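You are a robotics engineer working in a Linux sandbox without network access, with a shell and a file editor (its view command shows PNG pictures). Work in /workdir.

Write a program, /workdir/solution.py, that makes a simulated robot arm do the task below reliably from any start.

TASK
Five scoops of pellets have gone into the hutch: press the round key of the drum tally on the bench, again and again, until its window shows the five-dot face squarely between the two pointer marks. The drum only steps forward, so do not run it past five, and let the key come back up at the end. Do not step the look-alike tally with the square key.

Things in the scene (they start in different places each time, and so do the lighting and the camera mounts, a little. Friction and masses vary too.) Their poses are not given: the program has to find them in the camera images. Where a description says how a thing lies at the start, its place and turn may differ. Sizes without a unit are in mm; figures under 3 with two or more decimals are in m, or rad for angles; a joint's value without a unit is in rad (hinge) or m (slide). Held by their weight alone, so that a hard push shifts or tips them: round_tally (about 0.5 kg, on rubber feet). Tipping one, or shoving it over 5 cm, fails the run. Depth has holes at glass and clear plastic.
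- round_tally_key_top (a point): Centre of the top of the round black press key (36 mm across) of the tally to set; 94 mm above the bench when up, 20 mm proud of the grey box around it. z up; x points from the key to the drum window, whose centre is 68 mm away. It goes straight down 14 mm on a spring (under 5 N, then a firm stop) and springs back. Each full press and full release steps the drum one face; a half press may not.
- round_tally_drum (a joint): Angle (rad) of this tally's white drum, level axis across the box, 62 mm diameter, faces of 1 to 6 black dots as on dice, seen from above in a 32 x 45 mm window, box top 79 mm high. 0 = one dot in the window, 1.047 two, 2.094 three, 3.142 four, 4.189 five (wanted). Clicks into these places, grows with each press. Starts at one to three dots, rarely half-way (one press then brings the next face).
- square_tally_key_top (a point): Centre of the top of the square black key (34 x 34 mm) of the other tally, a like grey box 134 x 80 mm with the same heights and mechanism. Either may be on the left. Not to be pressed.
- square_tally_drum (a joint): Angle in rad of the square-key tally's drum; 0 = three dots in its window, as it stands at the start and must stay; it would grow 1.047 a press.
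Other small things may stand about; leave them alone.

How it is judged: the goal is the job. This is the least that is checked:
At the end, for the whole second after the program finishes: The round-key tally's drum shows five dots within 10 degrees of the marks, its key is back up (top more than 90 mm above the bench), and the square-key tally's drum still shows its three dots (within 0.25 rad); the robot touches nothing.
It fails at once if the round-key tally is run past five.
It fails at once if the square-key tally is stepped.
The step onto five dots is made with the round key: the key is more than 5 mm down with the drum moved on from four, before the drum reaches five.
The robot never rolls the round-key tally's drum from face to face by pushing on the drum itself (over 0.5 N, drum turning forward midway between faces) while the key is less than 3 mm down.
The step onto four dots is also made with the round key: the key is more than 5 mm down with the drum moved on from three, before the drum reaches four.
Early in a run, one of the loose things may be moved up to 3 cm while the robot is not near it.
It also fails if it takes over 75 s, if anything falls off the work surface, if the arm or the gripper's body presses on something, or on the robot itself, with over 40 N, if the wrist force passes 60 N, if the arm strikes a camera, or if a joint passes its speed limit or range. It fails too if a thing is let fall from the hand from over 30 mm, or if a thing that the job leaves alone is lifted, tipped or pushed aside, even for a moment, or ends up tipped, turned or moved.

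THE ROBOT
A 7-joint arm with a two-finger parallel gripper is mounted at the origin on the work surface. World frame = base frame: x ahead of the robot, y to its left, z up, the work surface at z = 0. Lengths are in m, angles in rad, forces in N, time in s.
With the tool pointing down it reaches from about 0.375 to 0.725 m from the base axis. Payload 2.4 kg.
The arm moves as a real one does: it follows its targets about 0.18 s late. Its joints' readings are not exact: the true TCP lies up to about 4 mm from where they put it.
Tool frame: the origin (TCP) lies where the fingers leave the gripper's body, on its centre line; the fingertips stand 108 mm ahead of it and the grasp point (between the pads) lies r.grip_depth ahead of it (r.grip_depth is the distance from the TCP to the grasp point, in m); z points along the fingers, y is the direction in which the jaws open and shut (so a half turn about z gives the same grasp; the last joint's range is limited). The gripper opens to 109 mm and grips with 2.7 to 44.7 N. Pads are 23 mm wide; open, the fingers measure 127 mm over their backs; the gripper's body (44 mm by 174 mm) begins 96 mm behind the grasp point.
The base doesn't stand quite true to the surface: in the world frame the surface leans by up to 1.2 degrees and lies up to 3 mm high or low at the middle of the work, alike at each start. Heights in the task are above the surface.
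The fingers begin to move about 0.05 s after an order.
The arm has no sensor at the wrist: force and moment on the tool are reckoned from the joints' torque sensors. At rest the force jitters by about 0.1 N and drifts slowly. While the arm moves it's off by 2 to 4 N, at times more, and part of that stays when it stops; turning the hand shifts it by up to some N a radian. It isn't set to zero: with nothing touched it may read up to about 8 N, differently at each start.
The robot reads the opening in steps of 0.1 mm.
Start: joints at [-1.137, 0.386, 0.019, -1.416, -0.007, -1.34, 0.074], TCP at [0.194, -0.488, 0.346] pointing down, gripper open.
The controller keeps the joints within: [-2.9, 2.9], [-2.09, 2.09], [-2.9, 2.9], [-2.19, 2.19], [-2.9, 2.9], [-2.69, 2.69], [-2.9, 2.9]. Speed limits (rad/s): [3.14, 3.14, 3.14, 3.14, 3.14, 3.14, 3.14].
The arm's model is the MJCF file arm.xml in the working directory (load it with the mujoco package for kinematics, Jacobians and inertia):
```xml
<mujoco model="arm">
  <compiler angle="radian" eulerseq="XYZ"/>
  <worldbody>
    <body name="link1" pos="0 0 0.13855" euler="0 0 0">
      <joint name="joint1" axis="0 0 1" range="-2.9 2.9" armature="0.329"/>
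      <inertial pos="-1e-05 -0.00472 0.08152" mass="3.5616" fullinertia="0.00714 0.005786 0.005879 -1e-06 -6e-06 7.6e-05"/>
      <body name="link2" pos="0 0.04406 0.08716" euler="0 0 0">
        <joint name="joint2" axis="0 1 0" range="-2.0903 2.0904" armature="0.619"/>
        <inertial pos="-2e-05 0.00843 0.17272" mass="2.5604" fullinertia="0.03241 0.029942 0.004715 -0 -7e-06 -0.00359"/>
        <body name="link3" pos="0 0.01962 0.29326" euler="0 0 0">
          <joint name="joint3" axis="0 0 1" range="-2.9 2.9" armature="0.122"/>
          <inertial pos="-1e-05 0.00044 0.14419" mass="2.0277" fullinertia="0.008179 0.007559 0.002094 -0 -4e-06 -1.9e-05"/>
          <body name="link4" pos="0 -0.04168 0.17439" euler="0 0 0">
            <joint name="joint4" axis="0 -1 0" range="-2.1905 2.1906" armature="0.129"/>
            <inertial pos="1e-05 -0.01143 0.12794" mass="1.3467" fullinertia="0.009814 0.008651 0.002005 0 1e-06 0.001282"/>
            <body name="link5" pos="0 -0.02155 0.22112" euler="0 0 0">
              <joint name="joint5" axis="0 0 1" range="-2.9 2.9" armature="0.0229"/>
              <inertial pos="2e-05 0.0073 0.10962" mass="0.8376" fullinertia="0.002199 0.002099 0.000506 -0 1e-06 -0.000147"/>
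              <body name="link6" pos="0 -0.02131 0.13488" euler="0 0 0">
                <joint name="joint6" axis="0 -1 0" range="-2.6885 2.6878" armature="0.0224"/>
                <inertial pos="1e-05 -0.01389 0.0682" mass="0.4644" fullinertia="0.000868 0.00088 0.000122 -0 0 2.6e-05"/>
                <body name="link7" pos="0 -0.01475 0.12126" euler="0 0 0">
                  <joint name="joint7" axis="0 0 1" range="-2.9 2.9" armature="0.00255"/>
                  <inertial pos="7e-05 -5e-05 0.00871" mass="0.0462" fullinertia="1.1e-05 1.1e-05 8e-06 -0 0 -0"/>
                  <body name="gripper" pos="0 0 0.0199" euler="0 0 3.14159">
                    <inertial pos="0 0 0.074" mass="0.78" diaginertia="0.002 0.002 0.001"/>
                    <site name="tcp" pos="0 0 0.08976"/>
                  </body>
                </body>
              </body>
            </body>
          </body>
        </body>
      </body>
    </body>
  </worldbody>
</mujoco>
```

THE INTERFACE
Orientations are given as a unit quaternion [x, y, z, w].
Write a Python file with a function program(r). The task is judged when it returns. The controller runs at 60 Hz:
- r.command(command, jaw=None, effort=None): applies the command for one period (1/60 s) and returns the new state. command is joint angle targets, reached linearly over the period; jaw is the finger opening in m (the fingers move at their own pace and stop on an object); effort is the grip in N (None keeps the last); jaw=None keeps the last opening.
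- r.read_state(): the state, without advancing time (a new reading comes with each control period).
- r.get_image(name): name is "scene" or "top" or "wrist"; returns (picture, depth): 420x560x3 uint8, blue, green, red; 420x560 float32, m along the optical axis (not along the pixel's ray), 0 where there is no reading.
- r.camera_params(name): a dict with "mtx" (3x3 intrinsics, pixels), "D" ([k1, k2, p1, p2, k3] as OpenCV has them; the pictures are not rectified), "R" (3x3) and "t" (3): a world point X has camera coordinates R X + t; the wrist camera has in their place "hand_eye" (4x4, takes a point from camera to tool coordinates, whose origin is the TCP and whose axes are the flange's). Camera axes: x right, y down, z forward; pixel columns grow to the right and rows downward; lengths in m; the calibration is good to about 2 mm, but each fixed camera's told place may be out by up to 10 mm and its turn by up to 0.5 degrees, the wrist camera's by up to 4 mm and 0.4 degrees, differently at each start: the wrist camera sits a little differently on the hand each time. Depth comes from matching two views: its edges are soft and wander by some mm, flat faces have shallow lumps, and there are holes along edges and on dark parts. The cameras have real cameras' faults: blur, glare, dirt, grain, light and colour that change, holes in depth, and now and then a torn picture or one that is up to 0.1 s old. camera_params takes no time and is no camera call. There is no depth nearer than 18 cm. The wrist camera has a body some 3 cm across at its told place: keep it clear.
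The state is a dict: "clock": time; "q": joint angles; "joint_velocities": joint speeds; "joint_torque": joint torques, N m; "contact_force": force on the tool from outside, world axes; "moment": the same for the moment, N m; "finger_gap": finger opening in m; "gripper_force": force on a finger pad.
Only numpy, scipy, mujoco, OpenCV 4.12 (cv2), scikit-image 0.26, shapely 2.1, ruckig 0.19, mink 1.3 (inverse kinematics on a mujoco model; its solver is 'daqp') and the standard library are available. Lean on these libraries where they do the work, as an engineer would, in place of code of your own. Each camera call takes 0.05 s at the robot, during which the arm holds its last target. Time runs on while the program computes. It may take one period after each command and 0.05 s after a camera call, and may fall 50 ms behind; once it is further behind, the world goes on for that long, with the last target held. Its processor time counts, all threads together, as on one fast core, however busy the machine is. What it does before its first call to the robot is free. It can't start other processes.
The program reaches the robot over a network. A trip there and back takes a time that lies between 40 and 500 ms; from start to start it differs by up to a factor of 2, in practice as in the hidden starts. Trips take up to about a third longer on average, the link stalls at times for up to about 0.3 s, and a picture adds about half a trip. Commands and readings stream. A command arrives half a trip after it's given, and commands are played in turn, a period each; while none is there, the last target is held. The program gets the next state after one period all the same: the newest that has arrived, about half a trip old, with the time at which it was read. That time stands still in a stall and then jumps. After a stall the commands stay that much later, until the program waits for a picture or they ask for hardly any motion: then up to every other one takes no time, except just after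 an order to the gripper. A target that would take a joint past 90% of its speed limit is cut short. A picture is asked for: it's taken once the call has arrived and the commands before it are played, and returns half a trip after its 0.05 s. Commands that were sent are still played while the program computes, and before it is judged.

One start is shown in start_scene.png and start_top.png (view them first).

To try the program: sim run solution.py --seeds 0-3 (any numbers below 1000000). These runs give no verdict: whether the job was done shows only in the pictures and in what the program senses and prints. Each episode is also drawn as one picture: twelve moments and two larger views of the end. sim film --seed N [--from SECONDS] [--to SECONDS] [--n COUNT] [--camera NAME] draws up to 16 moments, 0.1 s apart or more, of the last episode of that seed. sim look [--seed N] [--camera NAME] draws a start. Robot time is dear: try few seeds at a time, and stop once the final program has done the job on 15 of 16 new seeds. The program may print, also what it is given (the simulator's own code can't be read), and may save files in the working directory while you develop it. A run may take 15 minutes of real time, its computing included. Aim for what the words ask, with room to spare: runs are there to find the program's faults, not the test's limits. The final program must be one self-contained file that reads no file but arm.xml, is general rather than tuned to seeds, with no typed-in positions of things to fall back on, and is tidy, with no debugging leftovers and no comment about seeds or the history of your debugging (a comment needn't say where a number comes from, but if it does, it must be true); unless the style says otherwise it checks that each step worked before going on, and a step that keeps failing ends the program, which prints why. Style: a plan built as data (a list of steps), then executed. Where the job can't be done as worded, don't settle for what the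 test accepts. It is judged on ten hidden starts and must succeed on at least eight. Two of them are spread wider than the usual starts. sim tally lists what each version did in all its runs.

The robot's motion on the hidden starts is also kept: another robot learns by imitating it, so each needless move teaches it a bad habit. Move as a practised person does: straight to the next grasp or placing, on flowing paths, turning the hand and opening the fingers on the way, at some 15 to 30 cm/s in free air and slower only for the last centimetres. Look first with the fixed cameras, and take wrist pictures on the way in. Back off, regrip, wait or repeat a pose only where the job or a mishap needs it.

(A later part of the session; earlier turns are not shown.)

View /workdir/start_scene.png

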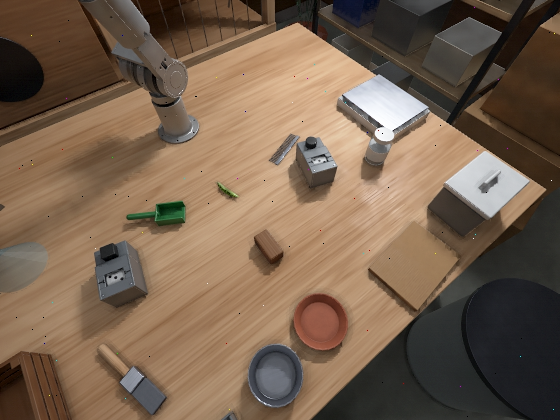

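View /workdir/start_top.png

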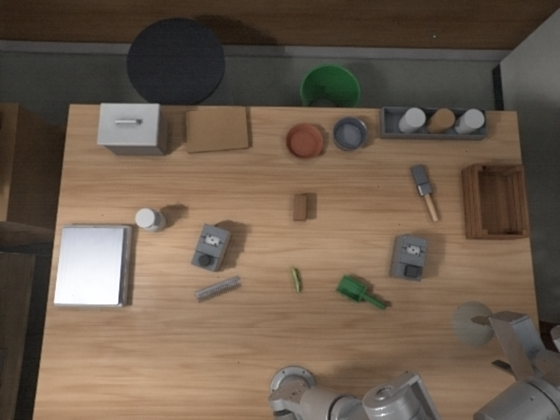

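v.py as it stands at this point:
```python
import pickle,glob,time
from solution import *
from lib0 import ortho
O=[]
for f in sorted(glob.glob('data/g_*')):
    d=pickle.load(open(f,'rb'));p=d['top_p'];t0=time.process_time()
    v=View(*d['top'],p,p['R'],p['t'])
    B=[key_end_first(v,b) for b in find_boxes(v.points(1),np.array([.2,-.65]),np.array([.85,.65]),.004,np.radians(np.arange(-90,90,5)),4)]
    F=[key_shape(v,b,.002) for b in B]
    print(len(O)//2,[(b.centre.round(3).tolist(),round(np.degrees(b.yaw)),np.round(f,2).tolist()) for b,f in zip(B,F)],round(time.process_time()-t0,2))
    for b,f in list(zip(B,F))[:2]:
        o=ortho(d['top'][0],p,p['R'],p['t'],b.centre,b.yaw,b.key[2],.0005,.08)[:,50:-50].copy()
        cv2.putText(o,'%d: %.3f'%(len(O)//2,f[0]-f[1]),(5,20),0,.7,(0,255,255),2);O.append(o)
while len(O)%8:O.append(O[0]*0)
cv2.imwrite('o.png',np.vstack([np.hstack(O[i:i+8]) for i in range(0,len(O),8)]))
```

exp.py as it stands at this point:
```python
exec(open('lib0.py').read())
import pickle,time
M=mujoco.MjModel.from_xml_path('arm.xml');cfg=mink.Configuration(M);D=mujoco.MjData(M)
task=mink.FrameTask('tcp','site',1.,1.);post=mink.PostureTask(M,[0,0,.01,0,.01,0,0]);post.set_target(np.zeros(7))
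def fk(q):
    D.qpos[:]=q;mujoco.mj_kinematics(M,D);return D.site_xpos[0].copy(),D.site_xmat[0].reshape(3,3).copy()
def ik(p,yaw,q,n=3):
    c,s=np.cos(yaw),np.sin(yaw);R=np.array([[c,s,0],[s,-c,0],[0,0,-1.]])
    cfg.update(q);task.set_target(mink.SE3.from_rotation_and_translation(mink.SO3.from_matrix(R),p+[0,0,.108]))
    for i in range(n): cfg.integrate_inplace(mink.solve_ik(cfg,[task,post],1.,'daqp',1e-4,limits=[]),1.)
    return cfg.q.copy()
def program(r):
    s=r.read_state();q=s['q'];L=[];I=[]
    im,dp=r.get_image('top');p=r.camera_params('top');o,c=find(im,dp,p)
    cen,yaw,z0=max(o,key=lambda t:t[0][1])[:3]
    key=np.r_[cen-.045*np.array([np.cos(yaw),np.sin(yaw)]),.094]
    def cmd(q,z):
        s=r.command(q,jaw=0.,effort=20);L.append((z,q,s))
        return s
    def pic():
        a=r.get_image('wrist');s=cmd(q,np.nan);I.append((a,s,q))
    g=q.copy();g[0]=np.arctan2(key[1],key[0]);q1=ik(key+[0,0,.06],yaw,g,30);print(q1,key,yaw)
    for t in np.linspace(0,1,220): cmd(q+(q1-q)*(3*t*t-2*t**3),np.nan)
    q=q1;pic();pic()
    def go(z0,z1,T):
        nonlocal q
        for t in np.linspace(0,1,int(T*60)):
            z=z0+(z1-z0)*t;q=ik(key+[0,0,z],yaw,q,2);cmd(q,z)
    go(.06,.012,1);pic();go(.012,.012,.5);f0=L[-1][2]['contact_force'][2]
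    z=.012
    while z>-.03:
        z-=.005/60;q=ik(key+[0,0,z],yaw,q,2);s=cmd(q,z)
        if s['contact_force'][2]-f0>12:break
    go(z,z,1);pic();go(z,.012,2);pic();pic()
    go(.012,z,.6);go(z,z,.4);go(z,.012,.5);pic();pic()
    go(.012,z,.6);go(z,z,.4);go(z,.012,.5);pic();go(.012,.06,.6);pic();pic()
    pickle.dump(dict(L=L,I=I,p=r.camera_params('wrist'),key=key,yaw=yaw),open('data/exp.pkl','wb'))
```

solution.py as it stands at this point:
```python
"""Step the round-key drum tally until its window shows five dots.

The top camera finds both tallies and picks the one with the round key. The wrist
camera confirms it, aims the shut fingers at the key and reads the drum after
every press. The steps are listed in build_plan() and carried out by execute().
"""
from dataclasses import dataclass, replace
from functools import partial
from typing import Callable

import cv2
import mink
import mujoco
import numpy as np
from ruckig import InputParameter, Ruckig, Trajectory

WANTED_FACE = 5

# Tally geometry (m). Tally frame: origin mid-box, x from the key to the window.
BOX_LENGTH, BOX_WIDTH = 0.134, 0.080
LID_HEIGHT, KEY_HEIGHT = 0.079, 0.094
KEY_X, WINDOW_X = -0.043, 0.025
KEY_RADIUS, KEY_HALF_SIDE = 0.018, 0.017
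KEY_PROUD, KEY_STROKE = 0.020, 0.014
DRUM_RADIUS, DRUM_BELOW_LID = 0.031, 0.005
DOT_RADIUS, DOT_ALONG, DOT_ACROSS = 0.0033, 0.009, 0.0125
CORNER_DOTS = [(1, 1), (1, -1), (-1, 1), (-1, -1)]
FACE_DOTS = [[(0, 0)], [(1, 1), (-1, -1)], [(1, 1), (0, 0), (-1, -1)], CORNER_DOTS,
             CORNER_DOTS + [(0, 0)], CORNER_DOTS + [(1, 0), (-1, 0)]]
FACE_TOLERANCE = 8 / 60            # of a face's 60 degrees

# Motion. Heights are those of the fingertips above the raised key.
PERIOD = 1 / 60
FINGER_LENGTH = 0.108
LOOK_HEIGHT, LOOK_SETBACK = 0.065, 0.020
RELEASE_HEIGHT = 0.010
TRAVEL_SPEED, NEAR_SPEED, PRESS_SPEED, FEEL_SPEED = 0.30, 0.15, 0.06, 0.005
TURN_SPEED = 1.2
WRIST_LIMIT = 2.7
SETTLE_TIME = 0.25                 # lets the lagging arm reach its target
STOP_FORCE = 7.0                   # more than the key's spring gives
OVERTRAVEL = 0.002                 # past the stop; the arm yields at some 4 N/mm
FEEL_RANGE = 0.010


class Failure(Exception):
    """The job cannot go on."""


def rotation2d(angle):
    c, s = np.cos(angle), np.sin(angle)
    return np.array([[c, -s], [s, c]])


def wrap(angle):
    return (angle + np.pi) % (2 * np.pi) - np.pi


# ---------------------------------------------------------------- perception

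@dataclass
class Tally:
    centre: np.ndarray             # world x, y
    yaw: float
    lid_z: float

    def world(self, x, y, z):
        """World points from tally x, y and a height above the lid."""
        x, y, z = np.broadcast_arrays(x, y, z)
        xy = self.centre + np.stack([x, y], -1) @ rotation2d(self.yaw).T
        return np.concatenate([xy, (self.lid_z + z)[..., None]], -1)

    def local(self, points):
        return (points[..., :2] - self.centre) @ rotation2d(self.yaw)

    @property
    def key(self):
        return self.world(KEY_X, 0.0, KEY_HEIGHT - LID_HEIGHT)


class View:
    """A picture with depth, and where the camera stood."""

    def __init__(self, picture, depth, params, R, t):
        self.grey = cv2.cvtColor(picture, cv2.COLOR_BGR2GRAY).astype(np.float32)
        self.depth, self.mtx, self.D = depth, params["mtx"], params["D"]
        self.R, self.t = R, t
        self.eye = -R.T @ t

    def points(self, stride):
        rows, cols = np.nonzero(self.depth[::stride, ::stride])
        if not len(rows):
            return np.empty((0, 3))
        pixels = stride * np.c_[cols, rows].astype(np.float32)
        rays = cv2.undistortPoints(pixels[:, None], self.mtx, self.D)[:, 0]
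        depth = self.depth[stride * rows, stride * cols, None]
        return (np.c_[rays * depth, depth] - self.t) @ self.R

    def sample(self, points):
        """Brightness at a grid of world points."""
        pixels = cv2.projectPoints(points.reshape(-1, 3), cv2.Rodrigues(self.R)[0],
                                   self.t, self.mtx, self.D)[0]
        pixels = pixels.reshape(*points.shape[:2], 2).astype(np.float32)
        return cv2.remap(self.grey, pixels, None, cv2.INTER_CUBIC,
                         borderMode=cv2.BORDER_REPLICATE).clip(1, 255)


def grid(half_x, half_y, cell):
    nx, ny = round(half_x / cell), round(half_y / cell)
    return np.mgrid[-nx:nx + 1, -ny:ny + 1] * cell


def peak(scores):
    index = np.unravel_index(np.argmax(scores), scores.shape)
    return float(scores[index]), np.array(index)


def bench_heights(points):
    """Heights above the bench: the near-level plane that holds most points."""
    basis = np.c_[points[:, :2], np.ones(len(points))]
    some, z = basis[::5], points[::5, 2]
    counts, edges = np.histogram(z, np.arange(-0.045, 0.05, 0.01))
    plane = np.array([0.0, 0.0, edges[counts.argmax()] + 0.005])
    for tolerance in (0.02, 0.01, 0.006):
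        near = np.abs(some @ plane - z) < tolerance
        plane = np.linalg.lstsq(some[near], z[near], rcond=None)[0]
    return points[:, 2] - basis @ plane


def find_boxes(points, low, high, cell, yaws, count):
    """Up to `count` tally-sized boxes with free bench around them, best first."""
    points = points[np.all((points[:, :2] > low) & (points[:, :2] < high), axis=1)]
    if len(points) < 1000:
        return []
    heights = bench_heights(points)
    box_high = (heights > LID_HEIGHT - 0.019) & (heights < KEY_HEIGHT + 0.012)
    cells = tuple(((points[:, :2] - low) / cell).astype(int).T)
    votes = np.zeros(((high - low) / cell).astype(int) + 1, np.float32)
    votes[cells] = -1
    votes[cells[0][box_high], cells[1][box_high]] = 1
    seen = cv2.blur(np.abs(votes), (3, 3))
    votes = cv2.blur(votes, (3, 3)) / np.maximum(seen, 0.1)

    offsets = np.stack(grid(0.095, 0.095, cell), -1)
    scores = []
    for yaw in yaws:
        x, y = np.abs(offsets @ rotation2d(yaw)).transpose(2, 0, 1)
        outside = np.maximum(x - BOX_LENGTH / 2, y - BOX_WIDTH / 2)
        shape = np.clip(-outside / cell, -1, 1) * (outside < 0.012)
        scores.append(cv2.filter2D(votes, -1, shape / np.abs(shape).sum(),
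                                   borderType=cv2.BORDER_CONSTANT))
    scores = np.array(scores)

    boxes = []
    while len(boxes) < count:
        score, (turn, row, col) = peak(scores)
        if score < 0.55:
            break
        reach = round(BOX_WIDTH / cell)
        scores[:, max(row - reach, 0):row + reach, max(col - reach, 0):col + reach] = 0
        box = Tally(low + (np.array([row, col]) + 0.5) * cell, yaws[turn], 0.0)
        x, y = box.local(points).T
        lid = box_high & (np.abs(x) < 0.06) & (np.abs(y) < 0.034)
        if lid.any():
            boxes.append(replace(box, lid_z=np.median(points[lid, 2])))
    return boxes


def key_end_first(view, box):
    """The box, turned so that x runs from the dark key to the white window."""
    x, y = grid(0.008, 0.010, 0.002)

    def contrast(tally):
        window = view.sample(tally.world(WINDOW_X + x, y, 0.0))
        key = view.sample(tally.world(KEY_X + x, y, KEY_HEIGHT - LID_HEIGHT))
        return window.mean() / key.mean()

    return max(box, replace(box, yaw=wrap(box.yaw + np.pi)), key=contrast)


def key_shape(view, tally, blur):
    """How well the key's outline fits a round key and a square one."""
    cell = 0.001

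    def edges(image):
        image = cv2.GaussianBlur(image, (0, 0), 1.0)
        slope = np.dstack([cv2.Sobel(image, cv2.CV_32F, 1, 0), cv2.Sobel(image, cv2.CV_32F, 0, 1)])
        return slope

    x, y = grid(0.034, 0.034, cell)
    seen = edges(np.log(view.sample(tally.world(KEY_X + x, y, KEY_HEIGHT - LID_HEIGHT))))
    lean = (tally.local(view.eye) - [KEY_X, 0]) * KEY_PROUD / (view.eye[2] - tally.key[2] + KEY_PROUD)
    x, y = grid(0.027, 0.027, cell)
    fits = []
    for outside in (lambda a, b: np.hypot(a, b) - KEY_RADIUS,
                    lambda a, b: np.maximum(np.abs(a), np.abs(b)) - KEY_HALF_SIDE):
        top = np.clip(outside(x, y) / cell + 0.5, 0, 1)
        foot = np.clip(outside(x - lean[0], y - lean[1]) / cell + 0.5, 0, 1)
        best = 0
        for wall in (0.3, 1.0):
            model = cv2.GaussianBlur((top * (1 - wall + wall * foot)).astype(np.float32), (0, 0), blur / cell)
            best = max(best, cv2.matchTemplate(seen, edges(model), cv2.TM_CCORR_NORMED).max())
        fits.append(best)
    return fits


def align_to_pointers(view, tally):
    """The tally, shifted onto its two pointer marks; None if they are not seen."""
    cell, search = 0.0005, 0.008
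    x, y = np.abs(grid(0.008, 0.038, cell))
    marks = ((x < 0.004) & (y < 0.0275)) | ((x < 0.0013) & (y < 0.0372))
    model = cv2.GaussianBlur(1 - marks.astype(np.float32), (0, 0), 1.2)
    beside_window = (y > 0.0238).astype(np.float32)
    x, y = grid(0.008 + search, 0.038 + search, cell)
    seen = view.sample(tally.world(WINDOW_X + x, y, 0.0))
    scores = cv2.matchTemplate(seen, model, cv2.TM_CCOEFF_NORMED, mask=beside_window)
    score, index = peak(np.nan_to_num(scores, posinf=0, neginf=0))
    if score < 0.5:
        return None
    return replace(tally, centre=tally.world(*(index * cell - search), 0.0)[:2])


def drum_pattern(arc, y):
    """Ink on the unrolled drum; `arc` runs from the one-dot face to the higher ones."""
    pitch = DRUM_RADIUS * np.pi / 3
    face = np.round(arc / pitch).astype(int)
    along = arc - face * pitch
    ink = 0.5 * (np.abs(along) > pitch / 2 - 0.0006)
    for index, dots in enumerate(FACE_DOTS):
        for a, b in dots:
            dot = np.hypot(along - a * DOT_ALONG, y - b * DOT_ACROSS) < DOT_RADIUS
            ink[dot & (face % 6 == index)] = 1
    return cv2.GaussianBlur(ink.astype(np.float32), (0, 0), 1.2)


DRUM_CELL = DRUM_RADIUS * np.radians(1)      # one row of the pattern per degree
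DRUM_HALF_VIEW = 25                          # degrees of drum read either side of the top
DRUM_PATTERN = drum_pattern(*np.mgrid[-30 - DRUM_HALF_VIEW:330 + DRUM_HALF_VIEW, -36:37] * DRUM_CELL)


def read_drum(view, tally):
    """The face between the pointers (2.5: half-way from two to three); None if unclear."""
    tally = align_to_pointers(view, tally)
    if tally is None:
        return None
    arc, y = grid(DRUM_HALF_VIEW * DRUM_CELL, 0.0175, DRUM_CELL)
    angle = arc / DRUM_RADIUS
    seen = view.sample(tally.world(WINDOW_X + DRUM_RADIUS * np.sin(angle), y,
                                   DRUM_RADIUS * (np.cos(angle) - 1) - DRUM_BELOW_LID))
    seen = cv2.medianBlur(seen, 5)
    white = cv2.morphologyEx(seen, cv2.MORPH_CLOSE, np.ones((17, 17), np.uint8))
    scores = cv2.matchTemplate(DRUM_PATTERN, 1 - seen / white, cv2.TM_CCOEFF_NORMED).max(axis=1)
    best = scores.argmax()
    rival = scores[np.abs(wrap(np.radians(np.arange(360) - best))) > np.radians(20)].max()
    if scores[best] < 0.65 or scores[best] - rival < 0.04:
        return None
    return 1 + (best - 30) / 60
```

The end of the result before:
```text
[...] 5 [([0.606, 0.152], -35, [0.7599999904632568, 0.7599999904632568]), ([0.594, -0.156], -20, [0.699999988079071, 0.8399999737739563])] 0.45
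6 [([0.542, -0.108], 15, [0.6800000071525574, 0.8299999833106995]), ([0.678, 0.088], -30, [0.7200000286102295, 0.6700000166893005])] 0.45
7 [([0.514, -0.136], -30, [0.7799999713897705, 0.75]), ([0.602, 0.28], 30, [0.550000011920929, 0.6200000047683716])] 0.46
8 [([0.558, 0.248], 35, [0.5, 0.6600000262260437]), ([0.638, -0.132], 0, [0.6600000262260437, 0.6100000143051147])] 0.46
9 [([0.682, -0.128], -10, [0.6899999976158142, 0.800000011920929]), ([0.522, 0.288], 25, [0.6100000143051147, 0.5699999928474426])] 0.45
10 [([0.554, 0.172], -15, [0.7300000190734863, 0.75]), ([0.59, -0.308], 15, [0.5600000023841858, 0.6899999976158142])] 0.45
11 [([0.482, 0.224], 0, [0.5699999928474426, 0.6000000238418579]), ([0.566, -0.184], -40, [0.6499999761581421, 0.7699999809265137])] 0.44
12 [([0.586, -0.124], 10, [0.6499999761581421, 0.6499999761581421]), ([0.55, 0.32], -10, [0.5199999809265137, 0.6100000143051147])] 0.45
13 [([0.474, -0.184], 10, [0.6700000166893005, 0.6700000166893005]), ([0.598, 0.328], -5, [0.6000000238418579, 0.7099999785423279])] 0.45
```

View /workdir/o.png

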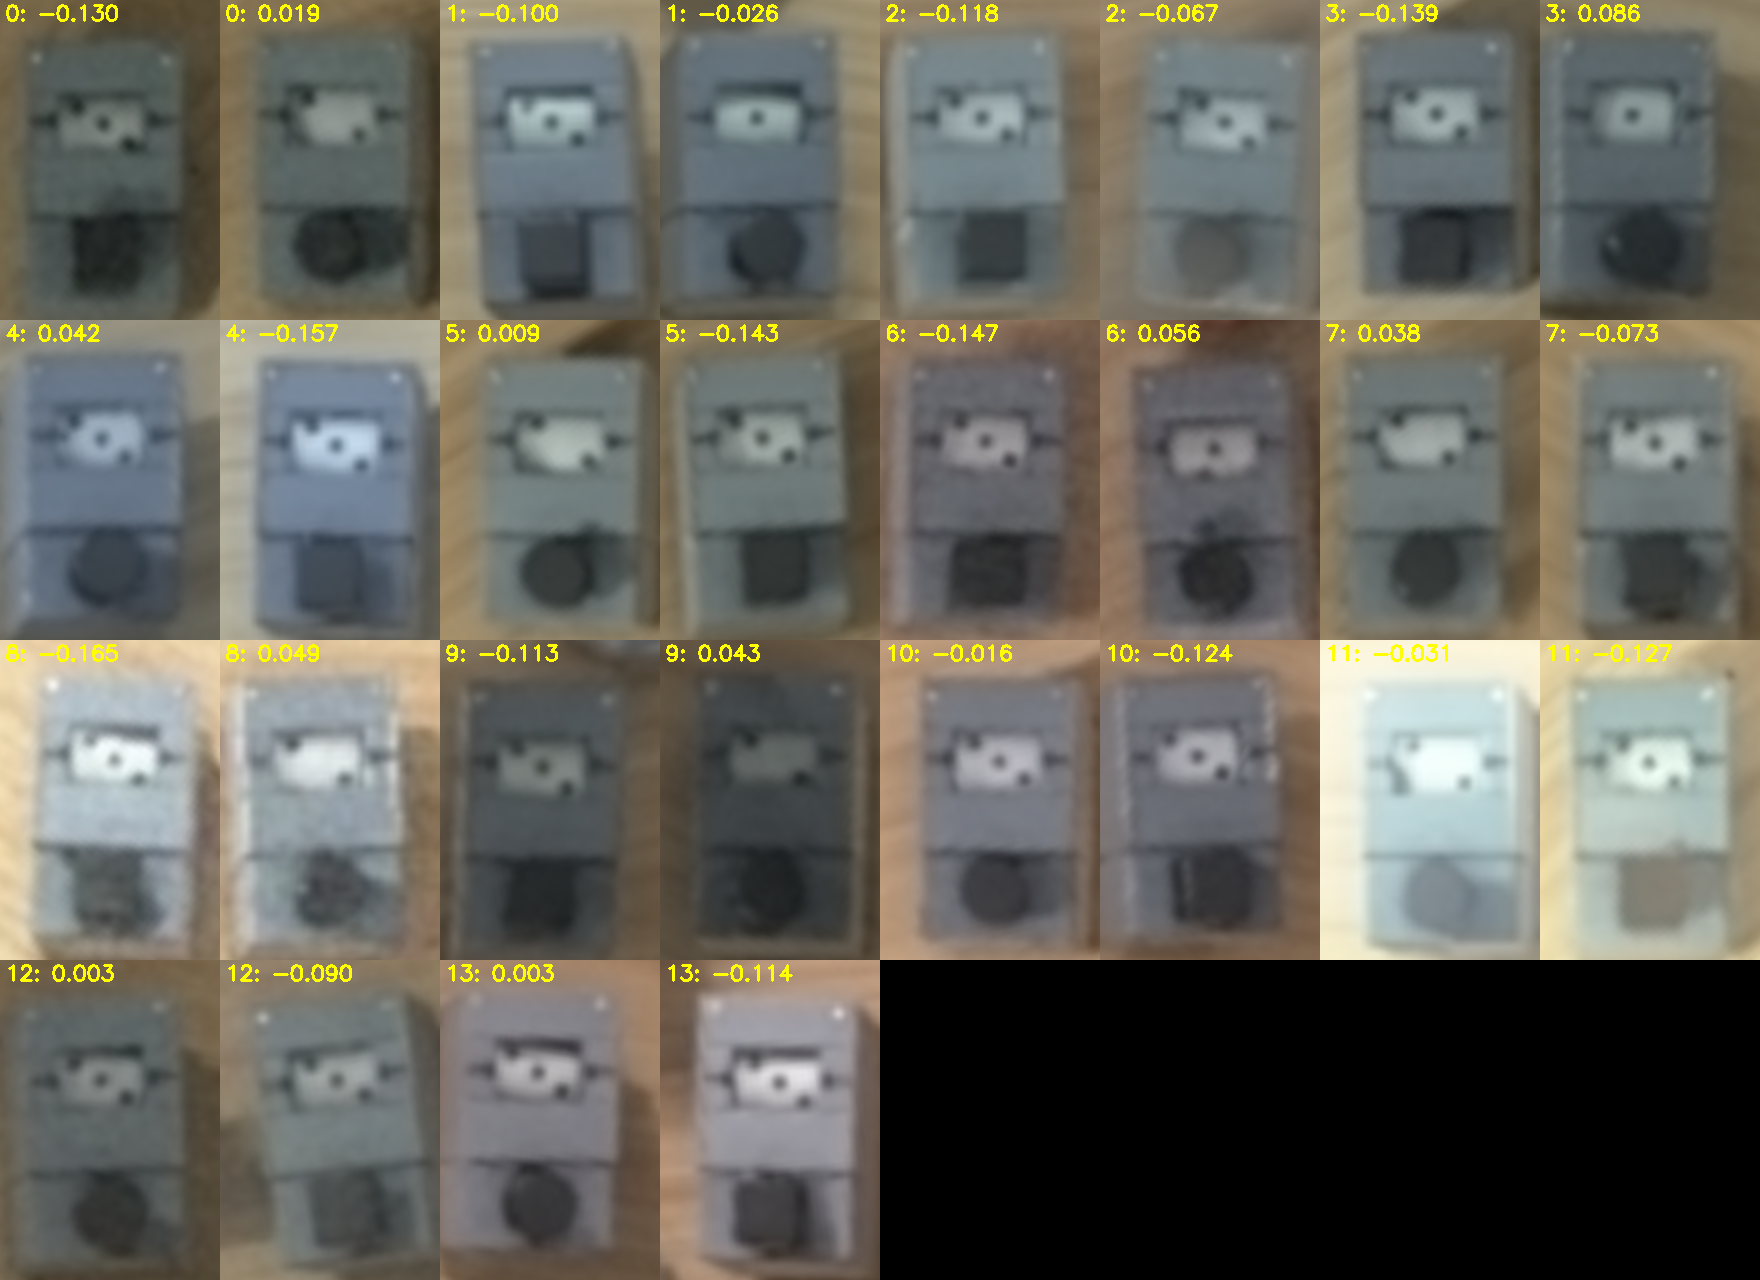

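```bash
cd /workdir; cat > v2.py <<'E'
import pickle,glob,time,cProfile,pstats
from solution import *
cv2.setNumThreads(1)
truth=[1,1,1,1,0,0,1,0,1,1,0,0,0,0];S=[]
def run():
  for f,t in zip(sorted(glob.glob('data/g_*')),truth):
    d=pickle.load(open(f,'rb'));p=d['top_p']
    v=View(*d['top'],p,p['R'],p['t'])
    B=[key_end_first(v,b) for b in find_boxes(v.points(1),np.array([.2,-.65]),np.array([.85,.65]),.004,np.radians(np.arange(-90,90,5)),4)]
    S.append((v,B[t],B[1-t]))
cProfile.run('run()','prof');pstats.Stats('prof').sort_stats('tottime').print_stats(6)
def ks(view,tally,blur,xmax,rmax,walls):
    cell=.001
    def edges(image):
        image = cv2.GaussianBlur(image, (0, 0), 1.0)
        return np.dstack([cv2.Sobel(image, cv2.CV_32F, 1, 0), cv2.Sobel(image, cv2.CV_32F, 0, 1)])
    x, y = grid(0.034, 0.034, cell)
    seen = edges(np.log(view.sample(tally.world(KEY_X + x, y, KEY_HEIGHT - LID_HEIGHT))))
    lean = (tally.local(view.eye) - [KEY_X, 0]) * KEY_PROUD / (view.eye[2] - tally.key[2] + KEY_PROUD)
    x, y = grid(0.027, 0.027, cell)
    mask=((x<xmax)&(np.hypot(x,y)<rmax)).astype('f4')
    fits = []
    for outside in (lambda a, b: np.hypot(a, b) - KEY_RADIUS,lambda a, b: np.maximum(np.abs(a), np.abs(b)) - KEY_HALF_SIDE):
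        top = np.clip(outside(x, y) / cell + 0.5, 0, 1)
        foot = np.clip(outside(x - lean[0], y - lean[1]) / cell + 0.5, 0, 1)
        best = 0
        for wall in walls:
            model = cv2.GaussianBlur((top * (1 - wall + wall * foot)).astype(np.float32), (0, 0), blur / cell)
            best = max(best, cv2.matchTemplate(seen, edges(model), cv2.TM_CCORR_NORMED,mask=mask).max())
        fits.append(best)
    return fits[0]-fits[1]
for blur in(.001,.002):
 for xmax in(.005,.012,.03):
  for rmax in(.022,.026,.04):
   for walls in((0.,),(.6,)):
    a=np.array([[ks(v,b,blur,xmax,rmax,walls) for b in B] for v,*B in S]);df=a[:,0]-a[:,1]
    print(blur,xmax,rmax,walls,'round min %.3f sq max %.3f  diff min %.3f  z %.1f'%(a[:,0].min(),a[:,1].max(),df.min(),df.mean()/df.std()))
d=pickle.load(open('data/exp.pkl','rb'));p=d['p']
m=mujoco.MjModel.from_xml_path('arm.xml');D=mujoco.MjData(m);T0=None
for i in (1,0,2,3,4,5,6,7,8,9,10):
    (im,dp),s,q=d['I'][i]
    D.qpos[:]=q;mujoco.mj_kinematics(m,D);T=np.eye(4);T[:3,:3]=D.site_xmat.reshape(3,3);T[:3,3]=D.site_xpos[0]
    C=np.linalg.inv(T@p['hand_eye']);v=View(im,dp,p,C[:3,:3],C[:3,3]);c=np.array([.578,.284])
    b=find_boxes(v.points(2),c-.14,c+.14,.002,np.radians(np.arange(-44,5,2)),1)[0];T0=T0 or b
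    print(i,b,align_to_pointers(v,b).centre,read_drum(v,T0),[ks(v,b,.001,.012,.026,(w,)) for w in(0,.6)])
E
OPENBLAS_NUM_THREADS=1 python v2.py
```

```text
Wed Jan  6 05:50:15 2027    prof

         20185 function calls (20175 primitive calls) in 2.078 seconds

   Ordered by: internal time
   List reduced from 222 to 6 due to restriction <6>

   ncalls  tottime  percall  cumtime  percall filename:lineno(function)
      504    1.334    0.003    1.334    0.003 {filter2D}
       14    0.175    0.013    0.175    0.013 {undistortPoints}
       14    0.134    0.010    1.658    0.118 /workdir/solution.py:130(find_boxes)
       14    0.108    0.008    0.369    0.026 /workdir/solution.py:90(points)
      728    0.037    0.000    0.037    0.000 {method 'reduce' of 'numpy.ufunc' objects}


0.001 0.005 0.022 (0.0,) round min 0.029 sq max 0.062  diff min 0.028  z 2.4
0.001 0.005 0.022 (0.6,) round min -0.022 sq max 0.080  diff min -0.004  z 1.4
0.001 0.005 0.026 (0.0,) round min 0.025 sq max 0.037  diff min 0.061  z 2.3
0.001 0.005 0.026 (0.6,) round min -0.004 sq max 0.089  diff min 0.022  z 1.9
0.001 0.005 0.04 (0.0,) round min 0.026 sq max 0.058  diff min 0.063  z 2.5
0.001 0.005 0.04 (0.6,) round min 0.000 sq max 0.071  diff min 0.017  z 1.9
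0.001 0.012 0.022 (0.0,) round min -0.009 sq max 0.034  diff min 0.056  z 3.0
0.001 0.012 0.022 (0.6,) round min 0.021 sq max 0.029  diff min 0.061  z 2.9
0.001 0.012 0.026 (0.0,) round min -0.012 sq max -0.001  diff min 0.038  z 2.4
0.001 0.012 0.026 (0.6,) round min 0.034 sq max 0.030  diff min 0.062  z 2.7
0.001 0.012 0.04 (0.0,) round min -0.013 sq max 0.001  diff min 0.037  z 2.3
0.001 0.012 0.04 (0.6,) round min -0.019 sq max 0.014  diff min 0.014  z 2.4
0.001 0.03 0.022 (0.0,) round min -0.072 sq max -0.019  diff min 0.044  z 2.5
0.001 0.03 0.022 (0.6,) round min -0.086 sq max 0.027  diff min -0.012  z 1.8
0.001 0.03 0.026 (0.0,) round min -0.134 sq max -0.062  diff min 0.022  z 2.2
0.001 0.03 0.026 (0.6,) round min -0.087 sq max -0.044  diff min 0.028  z 2.1
0.001 0.03 0.04 (0.0,) round min -0.123 sq max -0.061  diff min 0.028  z 2.1
0.001 0.03 0.04 (0.6,) round min -0.091 sq max -0.072  diff min 0.019  z 2.2
0.002 0.005 0.022 (0.0,) round min 0.031 sq max 0.059  diff min 0.041  z 2.7
0.002 0.005 0.022 (0.6,) round min 0.006 sq max 0.075  diff min 0.012  z 1.8
0.002 0.005 0.026 (0.0,) round min 0.017 sq max 0.037  diff min 0.058  z 2.8
0.002 0.005 0.026 (0.6,) round min 0.013 sq max 0.078  diff min 0.033  z 2.5
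0.002 0.005 0.04 (0.0,) round min 0.010 sq max 0.034  diff min 0.048  z 2.9
0.002 0.005 0.04 (0.6,) round min 0.021 sq max 0.061  diff min 0.040  z 2.5
0.002 0.012 0.022 (0.0,) round min 0.003 sq max 0.028  diff min 0.059  z 3.2
0.002 0.012 0.022 (0.6,) round min 0.035 sq max 0.023  diff min 0.061  z 3.3
0.002 0.012 0.026 (0.0,) round min -0.004 sq max -0.011  diff min 0.059  z 2.9
0.002 0.012 0.026 (0.6,) round min 0.034 sq max 0.012  diff min 0.071  z 3.2
0.002 0.012 0.04 (0.0,) round min -0.018 sq max -0.012  diff min 0.051  z 2.7
0.002 0.012 0.04 (0.6,) round min -0.025 sq max 0.000  diff min 0.017  z 2.7
0.002 0.03 0.022 (0.0,) round min -0.061 sq max 0.012  diff min -0.008  z 2.3
0.002 0.03 0.022 (0.6,) round min -0.047 sq max 0.028  diff min -0.015  z 1.9
0.002 0.03 0.026 (0.0,) round min -0.123 sq max -0.063  diff min 0.018  z 2.4
0.002 0.03 0.026 (0.6,) round min -0.081 sq max -0.063  diff min 0.033  z 2.3
0.002 0.03 0.04 (0.0,) round min -0.118 sq max -0.069  diff min 0.024  z 2.4
0.002 0.03 0.04 (0.6,) round min -0.090 sq max -0.076  diff min 0.033  z 2.4
1 Tally(centre=array([0.575, 0.263]), yaw=np.float64(-0.4188790204786391), lid_z=np.float64(0.07457720121646624)) [0.57261606 0.26625067] 3.0 [np.float32(0.18136561), np.float32(0.17842352)]
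0 Tally(centre=array([0.573, 0.269]), yaw=np.float64(-0.4188790204786391), lid_z=np.float64(0.07408908718190375)) [0.5704127 0.2717939] 3.0166666666666666 [np.float32(0.15819669), np.float32(0.15142697)]
2 Tally(centre=array([0.575, 0.261]), yaw=np.float64(-0.4537856055185257), lid_z=np.float64(0.06618473112886011)) [0.57360771 0.26612948] 3.0 [np.float32(0.1500791), np.float32(0.14214298)]
Traceback (most recent call last):
  File "/workdir/v2.py", line 44, in <module>
    b=find_boxes(v.points(2),c-.14,c+.14,.002,np.radians(np.arange(-44,5,2)),1)[0];T0=T0 or b
      ~~~~~~~~~~~~~~~~~~~~~~~~~~~~~~~~~~~~~~~~~~~~~~~~~~~~~~~~~~~~~~~~~~~~~~~~~^^^
IndexError: list index out of range
```

```bash
cd /workdir; python - <<'E'
s=open('solution.py').read()
a=s.index('def key_shape');b=s.index('def align_to_pointers')
s=s[:a]+'''def match_key(view, tally, blur):
    """How much better a round key fits than a square one, and where the key's top is."""
    cell, search = 0.001, 0.007

    def slopes(image):
        image = cv2.GaussianBlur(image.astype(np.float32), (0, 0), 1.0)
        return np.dstack(np.gradient(image))

    x, y = grid(0.027 + search, 0.027 + search, cell)
    seen = slopes(np.log(view.sample(tally.world(KEY_X + x, y, KEY_ABOVE_LID))))
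    x, y = grid(0.027, 0.027, cell)
    clear_of_lid = ((x < 0.012) & (np.hypot(x, y) < 0.026)).astype(np.float32)
    foot_shift = ((tally.local(view.eye) - [KEY_X, 0]) * KEY_PROUD
                  / (view.eye[2] - tally.key[2] + KEY_PROUD))

    def fit(distance_outside):
        top = np.clip(distance_outside(x, y) / cell + 0.5, 0, 1)
        foot = np.clip(distance_outside(x - foot_shift[0], y - foot_shift[1]) / cell + 0.5, 0, 1)
        model = cv2.GaussianBlur(top * (0.4 + 0.6 * foot), (0, 0), blur / cell)
        return peak(cv2.matchTemplate(seen, slopes(model), cv2.TM_CCORR_NORMED, mask=clear_of_lid))

    as_round, index = fit(lambda a, b: np.hypot(a, b) - KEY_RADIUS)
    as_square, _ = fit(lambda a, b: np.maximum(np.abs(a), np.abs(b)) - KEY_HALF_SIDE)
    dx, dy = index * cell - search
    return as_round - as_square, tally.world(KEY_X + dx, dy, KEY_ABOVE_LID)


'''+s[b:]
s=s.replace('KEY_HEIGHT - LID_HEIGHT)','KEY_ABOVE_LID)').replace("KEY_X, WINDOW_X = -0.043","KEY_ABOVE_LID = KEY_HEIGHT - LID_HEIGHT\nKEY_X, WINDOW_X = -0.043")
s=s.replace('''    index = np.unravel_index(np.argmax(scores), scores.shape)
''','''    scores = np.nan_to_num(scores, posinf=0, neginf=0)
    index = np.unravel_index(np.argmax(scores), scores.shape)
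''').replace("peak(np.nan_to_num(scores, posinf=0, neginf=0))","peak(scores)")
s=s.replace('''        x, y = box.local(points).T
        lid = box_high & (np.abs(x) < 0.06) & (np.abs(y) < 0.034)
        if lid.any():
            boxes.append(replace(box, lid_z=np.median(points[lid, 2])))
''','''        under = np.all(np.abs(box.local(points)) < [BOX_LENGTH / 2, BOX_WIDTH / 2], axis=1)
        boxes.append(replace(box, lid_z=np.median(points[under & box_high, 2])))
''')
s=s.replace('''def key_end_first''','''def level_of(points, tally, x_range, half_width):
    """Median height of the tally's top over one patch; None where depth is missing."""
    x, y = tally.local(points).T
    patch = ((x > x_range[0]) & (x < x_range[1]) & (np.abs(y) < half_width)
             & (np.abs(points[:, 2] - tally.lid_z) < 0.04))
    return np.median(points[patch, 2]) if patch.sum() >= 10 else None


def with_lid_level(points, tally):
    """The tally with its height taken from the lid between key and window."""
    level = level_of(points, tally, (-0.016, 0.004), 0.034)
    return tally if level is None else replace(tally, lid_z=level)


def key_end_first''')
s=s.replace('''    tally = align_to_pointers(view, tally)
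    if tally is None:''','''    tally = align_to_pointers(view, with_lid_level(view.points(3), tally))
    if tally is None:''')
s+='''

def key_rise(view, tally):
    """Height of the key's top above the lid; None where depth is missing."""
    points = view.points(2)
    level = level_of(points, tally, (KEY_X - 0.008, KEY_X + 0.012), 0.011)
    return None if level is None else level - with_lid_level(points, tally).lid_z


def inspect_tally(view, guess):
    """Place a tally from close by: (tally, "round" / "square" / None if unclear)."""
    points = view.points(2)
    boxes = find_boxes(points, guess.centre - 0.15, guess.centre + 0.15, 0.002,
                       guess.yaw + np.radians(np.arange(-24, 25, 3)), 1)
    if not boxes:
        return guess, None
    box = with_lid_level(points, key_end_first(view, boxes[0]))
    tally = align_to_pointers(view, box)
    if tally is None:
        return box, None
    roundness, key = match_key(view, tally, blur=0.001)
    if roundness < -SHAPE_MARGIN:
        return tally, "square"
    axis = (tally.world(WINDOW_X, 0.0, 0.0) - key)[:2]
    span = np.linalg.norm(axis)
    if roundness < SHAPE_MARGIN or abs(span - (WINDOW_X - KEY_X)) > 0.004:
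        return tally, None
    return Tally(key[:2] - KEY_X * axis / span, np.arctan2(axis[1], axis[0]), tally.lid_z), "round"


# -------------------------------------------------------------------- motion

class Arm:
    """Moves the fingertips, pointing down and shut, along smooth curves."""

    def __init__(self, robot):
        self.robot = robot
        model = mujoco.MjModel.from_xml_path("arm.xml")
        self.planned, self.sensed = mink.Configuration(model), mink.Configuration(model)
        self.state = robot.read_state()
        self.planned.update(self.state["q"])
        self.tool_task = mink.FrameTask("tcp", "site", position_cost=1.0, orientation_cost=1.0)
        self.posture_task = mink.PostureTask(model, cost=[0, 0, 0.01, 0, 0.01, 0, 0])
        self.posture_task.set_target(self.state["q"])
        self.limits = [mink.ConfigurationLimit(model, min_distance_from_limits=0.03)]
        pose = self.sensed_pose()
        self.tip, self.speed = self.sensed_tip(), 0.0
        self.yaw = np.arctan2(pose[1, 0], pose[0, 0])
        self.lowest = np.inf

    def sensed_pose(self):
        self.sensed.update(self.state["q"])
        return self.sensed.get_transform_frame_to_world("tcp", "site").as_matrix()

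    def sensed_tip(self):
        return (self.sensed_pose() @ [0, 0, FINGER_LENGTH, 1])[:3]

    @property
    def upward_force(self):
        return self.state["contact_force"][2]

    def send(self, tip, yaw):
        """Command one period."""
        turn = mink.SO3.from_z_radians(yaw) @ mink.SO3.from_x_radians(np.pi)
        self.tool_task.set_target(
            mink.SE3.from_rotation_and_translation(turn, tip + [0, 0, FINGER_LENGTH]))
        step = mink.solve_ik(self.planned, [self.tool_task, self.posture_task], 1.0, "daqp",
                             damping=1e-4, limits=self.limits)
        self.planned.integrate_inplace(step, 1.0)
        if np.linalg.norm(self.tool_task.compute_error(self.planned)[:3]) > 0.003:
            raise Failure(f"the point {tip.round(3)} is out of reach")
        self.state = self.robot.command(self.planned.q, jaw=0.0, effort=20.0)
        self.tip, self.yaw = tip, yaw
        self.lowest = min(self.lowest, self.sensed_tip()[2])

    def hold(self, seconds):
        self.speed = 0.0
        for _ in range(round(seconds / PERIOD)):
            self.send(self.tip, self.yaw)

    def move(self, goal, speed, yaw=None, toward=None, end_speed=0.0):
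        """Go to `goal` on a curve that bends toward the point `toward`."""
        start, start_yaw = self.tip, self.yaw
        turn = 0.0 if yaw is None else yaw - start_yaw
        toward = (start + goal) / 2 if toward is None else toward
        u = np.linspace(0, 1, 200)[:, None]
        curve = (1 - u) ** 2 * start + 2 * u * (1 - u) * toward + u ** 2 * goal
        pieces = np.hypot(np.linalg.norm(np.diff(curve, axis=0), axis=1),
                          turn * speed / TURN_SPEED / (len(u) - 1))
        way = np.r_[0, np.cumsum(pieces)]
        if way[-1] < 1e-4:
            return

        timing = InputParameter(1)
        timing.current_position, timing.current_velocity = [0.0], [self.speed]
        timing.target_position, timing.target_velocity = [way[-1]], [end_speed]
        timing.max_velocity, timing.max_acceleration, timing.max_jerk = [speed], [0.8], [8.0]
        trajectory = Trajectory(1)
        Ruckig(1).calculate(timing, trajectory)
        periods = int(np.ceil(trajectory.duration / PERIOD))
        for time in np.linspace(0, trajectory.duration, periods + 1)[1:]:
            done = trajectory.at_time(time)[0][0]
            self.send(np.array([np.interp(done, way, axis) for axis in curve.T]),
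                      start_yaw + turn * np.interp(done, way, u[:, 0]))
        self.speed = end_speed

    def travel(self, goal, heading):
        """Cross the bench, high and wide of the base, turning the camera to `heading`."""
        bearing = np.arctan2(goal[1], goal[0])
        yaw = bearing + np.clip(wrap(heading - bearing), -WRIST_LIMIT, WRIST_LIMIT)
        toward = (self.tip + goal) / 2
        radius = np.linalg.norm(toward[:2])
        wanted = min(BASE_CLEARANCE, np.linalg.norm(self.tip[:2]), np.linalg.norm(goal[:2]))
        toward[:2] *= max(1.0, 2 * wanted / radius - 1)
        toward[2] = max(self.tip[2], goal[2])
        self.move(goal, TRAVEL_SPEED, yaw, toward)

    def view(self, camera):
        picture, depth = self.robot.get_image(camera)
        params = self.robot.camera_params(camera)
        self.state = self.robot.read_state()
        if camera != "wrist":
            return View(picture, depth, params, params["R"], params["t"])
        to_camera = np.linalg.inv(self.sensed_pose() @ params["hand_eye"])
        return View(picture, depth, params, to_camera[:3, :3], to_camera[:3, 3])


# ------------------------------------------------------------------- the job

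def same_face(a, b):
    return a is not None and b is not None and abs(a - b) < FACE_TOLERANCE


class Job:
    """What is known so far, and the actions that the plan is made of."""

    def __init__(self, robot):
        self.arm = Arm(robot)
        self.cameras = ["top", "scene", "top"]
        self.viewpoints = cycle(VIEWPOINTS)
        self.candidates = []       # tallies seen from afar, the likeliest first
        self.tally = None          # the round-key tally, confirmed from close by
        self.view = None           # the latest wrist picture
        self.face = None
        self.stop_z = None         # fingertip height at the key's firm stop, once felt
        self.stop_force = STOP_FORCE

    def survey(self):
        view = self.arm.view(self.cameras.pop(0))
        boxes = find_boxes(view.points(1), *WORK_AREA, 0.004, np.radians(np.arange(-90, 90, 6)), 2)
        if len(boxes) == 2 or not self.cameras:
            tallies = [key_end_first(view, box) for box in boxes]
            self.candidates = sorted(tallies, key=lambda t: -match_key(view, t, blur=0.002)[0])

    def look_at(self, guess):
        """Inspect a tally from the next viewpoint; each one puts glare and dirt elsewhere."""
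        x, y, height = next(self.viewpoints)
        self.arm.travel(guess.world(KEY_X + x, y, KEY_ABOVE_LID + height), guess.yaw)
        self.arm.hold(SETTLE_TIME)
        self.view = self.arm.view("wrist")
        return inspect_tally(self.view, guess)

    def approach(self):
        if not self.candidates:
            raise Failure("no tally in view has a round key")
        self.candidates[0], shape = self.look_at(self.candidates[0])
        if shape == "round":
            self.tally = self.candidates[0]
        elif shape == "square":
            self.candidates.pop(0)
            self.viewpoints = cycle(VIEWPOINTS)

    def read(self, expected):
        """Read the drum; an unexpected reading counts only if a second viewpoint agrees."""
        readings = [read_drum(self.view, self.tally)]
        while not any(same_face(readings[-1], face) for face in expected + readings[:-1]):
            if len(readings) > len(VIEWPOINTS):
                raise Failure(f"the drum cannot be read with certainty: {readings}")
            tally, shape = self.look_at(self.tally)
            if shape == "round":
                self.tally = tally
            readings.append(read_drum(self.view, self.tally))
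        self.face = readings[-1]
        print(f"the drum shows {self.face:.2f}")

    def feel_for_stop(self, rest_force):
        """Push the key to where its stop should be, then creep on until the stop is felt."""
        arm = self.arm
        expected = self.tally.key - KEY_STROKE * UP
        arm.move(expected, PRESS_SPEED, end_speed=FEEL_SPEED)
        while arm.upward_force - rest_force < self.stop_force:
            if arm.tip[2] < expected[2] - FEEL_RANGE:
                raise Failure("no firm stop was felt under the key")
            arm.send(arm.tip - FEEL_SPEED * PERIOD * UP, arm.yaw)

    def press(self, face):
        """One full press and release, meant to bring up `face`; then read the drum."""
        arm, key = self.arm, self.tally.key
        rest_force, arm.lowest = arm.upward_force, np.inf
        over_key = key + RELEASE_HEIGHT * UP
        if arm.tip[2] > over_key[2] + 0.005:
            arm.move(over_key, NEAR_SPEED, end_speed=PRESS_SPEED,
                     toward=np.r_[key[:2], (arm.tip[2] + over_key[2]) / 2])
        if self.stop_z is None:
            self.feel_for_stop(rest_force)
        else:
            arm.move(np.r_[key[:2], self.stop_z - OVERTRAVEL], PRESS_SPEED)
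        arm.hold(DWELL_TIME)
        arm.move(key + CLEAR_HEIGHT * UP if face == WANTED_FACE else over_key, NEAR_SPEED)
        if self.stop_z is None:
            self.stop_z = arm.lowest

        self.view = arm.view("wrist")
        self.read([face])
        if not self.has_reached(face):
            self.stop_z, self.stop_force = None, self.stop_force + 3.0

    def has_reached(self, face):
        return self.face > face - 0.3

    def look_again(self):
        self.look_at(self.tally)
        self.read([WANTED_FACE])

    def is_finished(self):
        rise = key_rise(self.view, self.tally)
        return same_face(self.face, WANTED_FACE) and rise is not None and rise > KEY_ABOVE_LID - 0.004

    def stand_clear(self):
        if self.tally is not None and self.arm.tip[2] < self.tally.key[2] + CLEAR_HEIGHT - 0.001:
            self.arm.hold(DWELL_TIME)
            self.arm.move(np.r_[self.arm.tip[:2], self.tally.key[2] + CLEAR_HEIGHT], NEAR_SPEED)


@dataclass
class Step:
    name: str
    action: Callable[[], None]
    done: Callable[[], bool]       # asked before and after each try
    tries: int


def build_plan(job):
    return [
        Step("find the tallies", job.survey, lambda: bool(job.candidates), len(job.cameras)),
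        Step("go to the round key", job.approach, lambda: job.tally is not None, 6),
        Step("read the drum", partial(job.read, START_FACES), lambda: job.face is not None, 1),
        *[Step(f"press to {face} dots", partial(job.press, face), partial(job.has_reached, face), 3)
          for face in range(2, WANTED_FACE + 1)],
        Step("see five dots and the key up", job.look_again, job.is_finished, 2),
    ]


def execute(plan):
    for step in plan:
        tries = 0
        while not step.done():
            if tries == step.tries:
                raise Failure(f"could not {step.name} in {tries} tries")
            step.action()
            tries += 1


def program(r):
    cv2.setNumThreads(1)
    job = Job(r)
    try:
        execute(build_plan(job))
        print("done: five dots between the pointers, key up")
    except Failure as reason:
        print(f"stopped: {reason}")
        job.stand_clear()
'''
a=s.index('FACE_TOLERANCE =');b=s.index('class Failure')
s=s[:a]+'''FACE_TOLERANCE = 8 / 60            # 8 of the 60 degrees from face to face
SHAPE_MARGIN = 0.05                # by which one key shape must beat the other, close by
WORK_AREA = np.array([0.2, -0.65]), np.array([0.85, 0.65])

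# Motion (m, s, rad, N). Places are those of the fingertips, from the raised key's top.
PERIOD = 1 / 60
UP = np.array([0.0, 0.0, 1.0])
FINGER_LENGTH = 0.108
VIEWPOINTS = [(-0.020, 0.0, 0.065), (-0.035, 0.025, 0.075), (-0.035, -0.025, 0.075), (-0.015, 0.0, 0.10)]
RELEASE_HEIGHT, CLEAR_HEIGHT = 0.010, 0.055
TRAVEL_SPEED, NEAR_SPEED, PRESS_SPEED, FEEL_SPEED = 0.29, 0.15, 0.06, 0.004
TURN_SPEED, WRIST_LIMIT = 1.5, 2.7
BASE_CLEARANCE = 0.44
SETTLE_TIME, DWELL_TIME = 0.2, 0.1
STOP_FORCE = 7.0                   # more than the key's spring gives
OVERTRAVEL = 0.0015                # past the stop, where the arm yields at some 4 N/mm
FEEL_RANGE = 0.012


'''+s[b:]
s=s.replace("WANTED_FACE = 5\n","WANTED_FACE = 5\nSTART_FACES = [1, 1.5, 2, 2.5, 3, 3.5]\n").replace("from typing","from itertools import cycle\nfrom typing")
open('solution.py','w').write(s)
E
cat > mk.py <<'E'
import sys
s=open('solution.py').read()
s+='''
import pickle,time as _t
_p=program
def _spy(name,fmt):
    f=globals()[name]
    def g(*a,**k):
        o=f(*a,**k);print('  ',name,fmt(o));return o
    globals()[name]=g
_spy('match_key',lambda o:(round(o[0],3),o[1].round(4)));_spy('key_rise',lambda o:o);_spy('inspect_tally',lambda o:o[1])
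def program(r):
    V=[];L=[];ov=Arm.view;os_=Arm.send;op=Job.press
    def view(self,c):
        v=ov(self,c);V.append((c,self.state['clock'],dict(v.__dict__),J[0].tally.__dict__ if J and J[0].tally else None));return v
    def send(self,t,y):
        os_(self,t,y);L.append((t,self.sensed_tip(),self.state))
    J=[]
    def press(self,f):
        J[:]=[self];n=len(L);f0=self.arm.upward_force;op(self,f)
        print('   t %%.1f peak %%.1f stop-expected %%s'%%(self.arm.state['clock'],max(l[2]['contact_force'][2] for l in L[n:])-f0,self.stop_z and round((self.stop_z-self.tally.key[2]+KEY_STROKE)*1e3,1)))
    Arm.view=view;Arm.send=send;Job.press=press
    %s
    try:_p(r)
    finally:
        n='data/r_%%d.pkl'%%_t.time_ns();print(n);pickle.dump(dict(V=V,L=L),open(n,'wb'))
'''%(sys.argv[1] if len(sys.argv)>1 else 'pass')
open('dev.py','w').write(s)
E
cat > v.py <<'E'
import pickle,glob,time
from solution import *
for f in sorted(glob.glob('data/g_*')):
    d=pickle.load(open(f,'rb'));o=[]
    for c in('top','scene'):
        p=d[c+'_p'];v=View(*d[c],p,p['R'],p['t'])
        B=[key_end_first(v,b) for b in find_boxes(v.points(1),*WORK_AREA,.004,np.radians(np.arange(-90,90,6)),4)]
        o.append(sorted([(round(match_key(v,b,.002)[0],2),b.centre.round(2).tolist(),round(np.degrees(b.yaw))) for b in B])[::-1])
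    print(*o)
d=pickle.load(open('data/exp.pkl','rb'));p=d['p']
m=mujoco.MjModel.from_xml_path('arm.xml');D=mujoco.MjData(m);T0=None
for i in (1,0,2,3,4,5,6,7,8,9,10):
    (im,dp),s,q=d['I'][i]
    D.qpos[:]=q;mujoco.mj_kinematics(m,D);T=np.eye(4);T[:3,:3]=D.site_xmat.reshape(3,3);T[:3,3]=D.site_xpos[0]
    C=np.linalg.inv(T@p['hand_eye']);v=View(im,dp,p,C[:3,:3],C[:3,3])
    t,sh=inspect_tally(v,Tally(np.array([.578,.284]),-.3,.08));T0=T0 or t
    print(i,t.key.round(4),round(t.yaw,3),sh,read_drum(v,T0),key_rise(v,T0))
E
python v.py
```

```text
[(0.11, [0.6, 0.16], -18), (-0.07, [0.53, -0.27], -48)] [(0.18, [0.58, 0.16], -18), (-0.15, [0.51, -0.27], -54)]
[(0.06, [0.63, -0.21], 12), (-0.08, [0.63, 0.22], 0)] [(0.04, [0.64, -0.22], 12), (-0.12, [0.64, 0.21], 0)]
[(0.04, [0.58, 0.28], -18), (-0.08, [0.58, -0.14], 0)] [(0.05, [0.57, 0.28], -30), (-0.15, [0.57, -0.14], 0)]
[(0.02, [0.61, -0.34], 12), (-0.05, [0.49, 0.17], -30)] [(0.07, [0.61, -0.33], 18), (-0.16, [0.49, 0.18], -30)]
[(0.05, [0.58, -0.3], -18), (-0.05, [0.56, 0.16], -6)] [(0.07, [0.59, -0.3], -18), (-0.03, [0.56, 0.16], -6)]
[(0.12, [0.61, 0.15], -36), (-0.08, [0.59, -0.16], -18)] [(0.16, [0.6, 0.15], -36), (-0.16, [0.59, -0.16], -18)]
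[(0.12, [0.68, 0.09], -30), (-0.11, [0.54, -0.11], 12)] [(0.11, [0.68, 0.1], -30), (-0.12, [0.54, -0.11], 18)]
[(0.11, [0.51, -0.14], -30), (-0.01, [0.6, 0.28], 30)] [(0.15, [0.51, -0.13], -30), (-0.0, [0.6, 0.29], 36)]
[(0.08, [0.64, -0.13], 0), (-0.02, [0.56, 0.25], 36)] [(0.01, [0.62, -0.13], 0), (-0.03, [0.55, 0.24], 30)]
[(0.04, [0.52, 0.29], 24), (-0.04, [0.68, -0.13], -12)] [(-0.13, [0.69, -0.12], -12), (-0.16, [0.53, 0.29], 24)]
[(0.11, [0.55, 0.17], -18), (0.0, [0.59, -0.31], 18)] [(0.18, [0.56, 0.18], -12), (-0.2, [0.6, -0.31], 18)]
[(0.09, [0.48, 0.22], 0), (-0.05, [0.57, -0.18], -42)] [(0.13, [0.48, 0.22], 0), (-0.11, [0.57, -0.19], -36)]
[(0.11, [0.59, -0.12], 12), (0.01, [0.55, 0.32], -6)] [(0.08, [0.57, -0.13], 12), (-0.1, [0.53, 0.31], 0)]
[(0.13, [0.47, -0.18], 6), (0.01, [0.6, 0.33], -6)] [(0.09, [0.48, -0.19], 6), (-0.06, [0.6, 0.32], -6)]
1 [0.5336 0.2818 0.0902] -0.39 round 3.0 0.016095763665538554
0 [0.5323 0.287  0.0896] -0.39 round 3.0 0.01577423137357932
2 [0.5344 0.2804 0.0818] -0.383 round 3.0 0.01599571392481662
3 [0.5369 0.2967 0.095 ] -0.3 None 4.016666666666667 0.0017371564305882492
4 [0.5348 0.2795 0.0932] -0.381 round 4.0 0.015978170337295358
5 [0.5343 0.2793 0.0901] -0.374 round 4.0 0.016269758685971053
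6 [0.5357 0.2824 0.103 ] -0.412 round 5.0 0.015893871089195336
7 [0.5347 0.2802 0.0902] -0.39 round 5.0 0.01604769947701669
8 [0.5356 0.2825 0.1025] -0.405 round 6.0 0.01590950557400979
9 [0.5339 0.2819 0.1041] -0.405 round 6.0 0.01611688437647507
10 [0.5338 0.2823 0.0904] -0.405 round 6.0 0.016074865158677204
```

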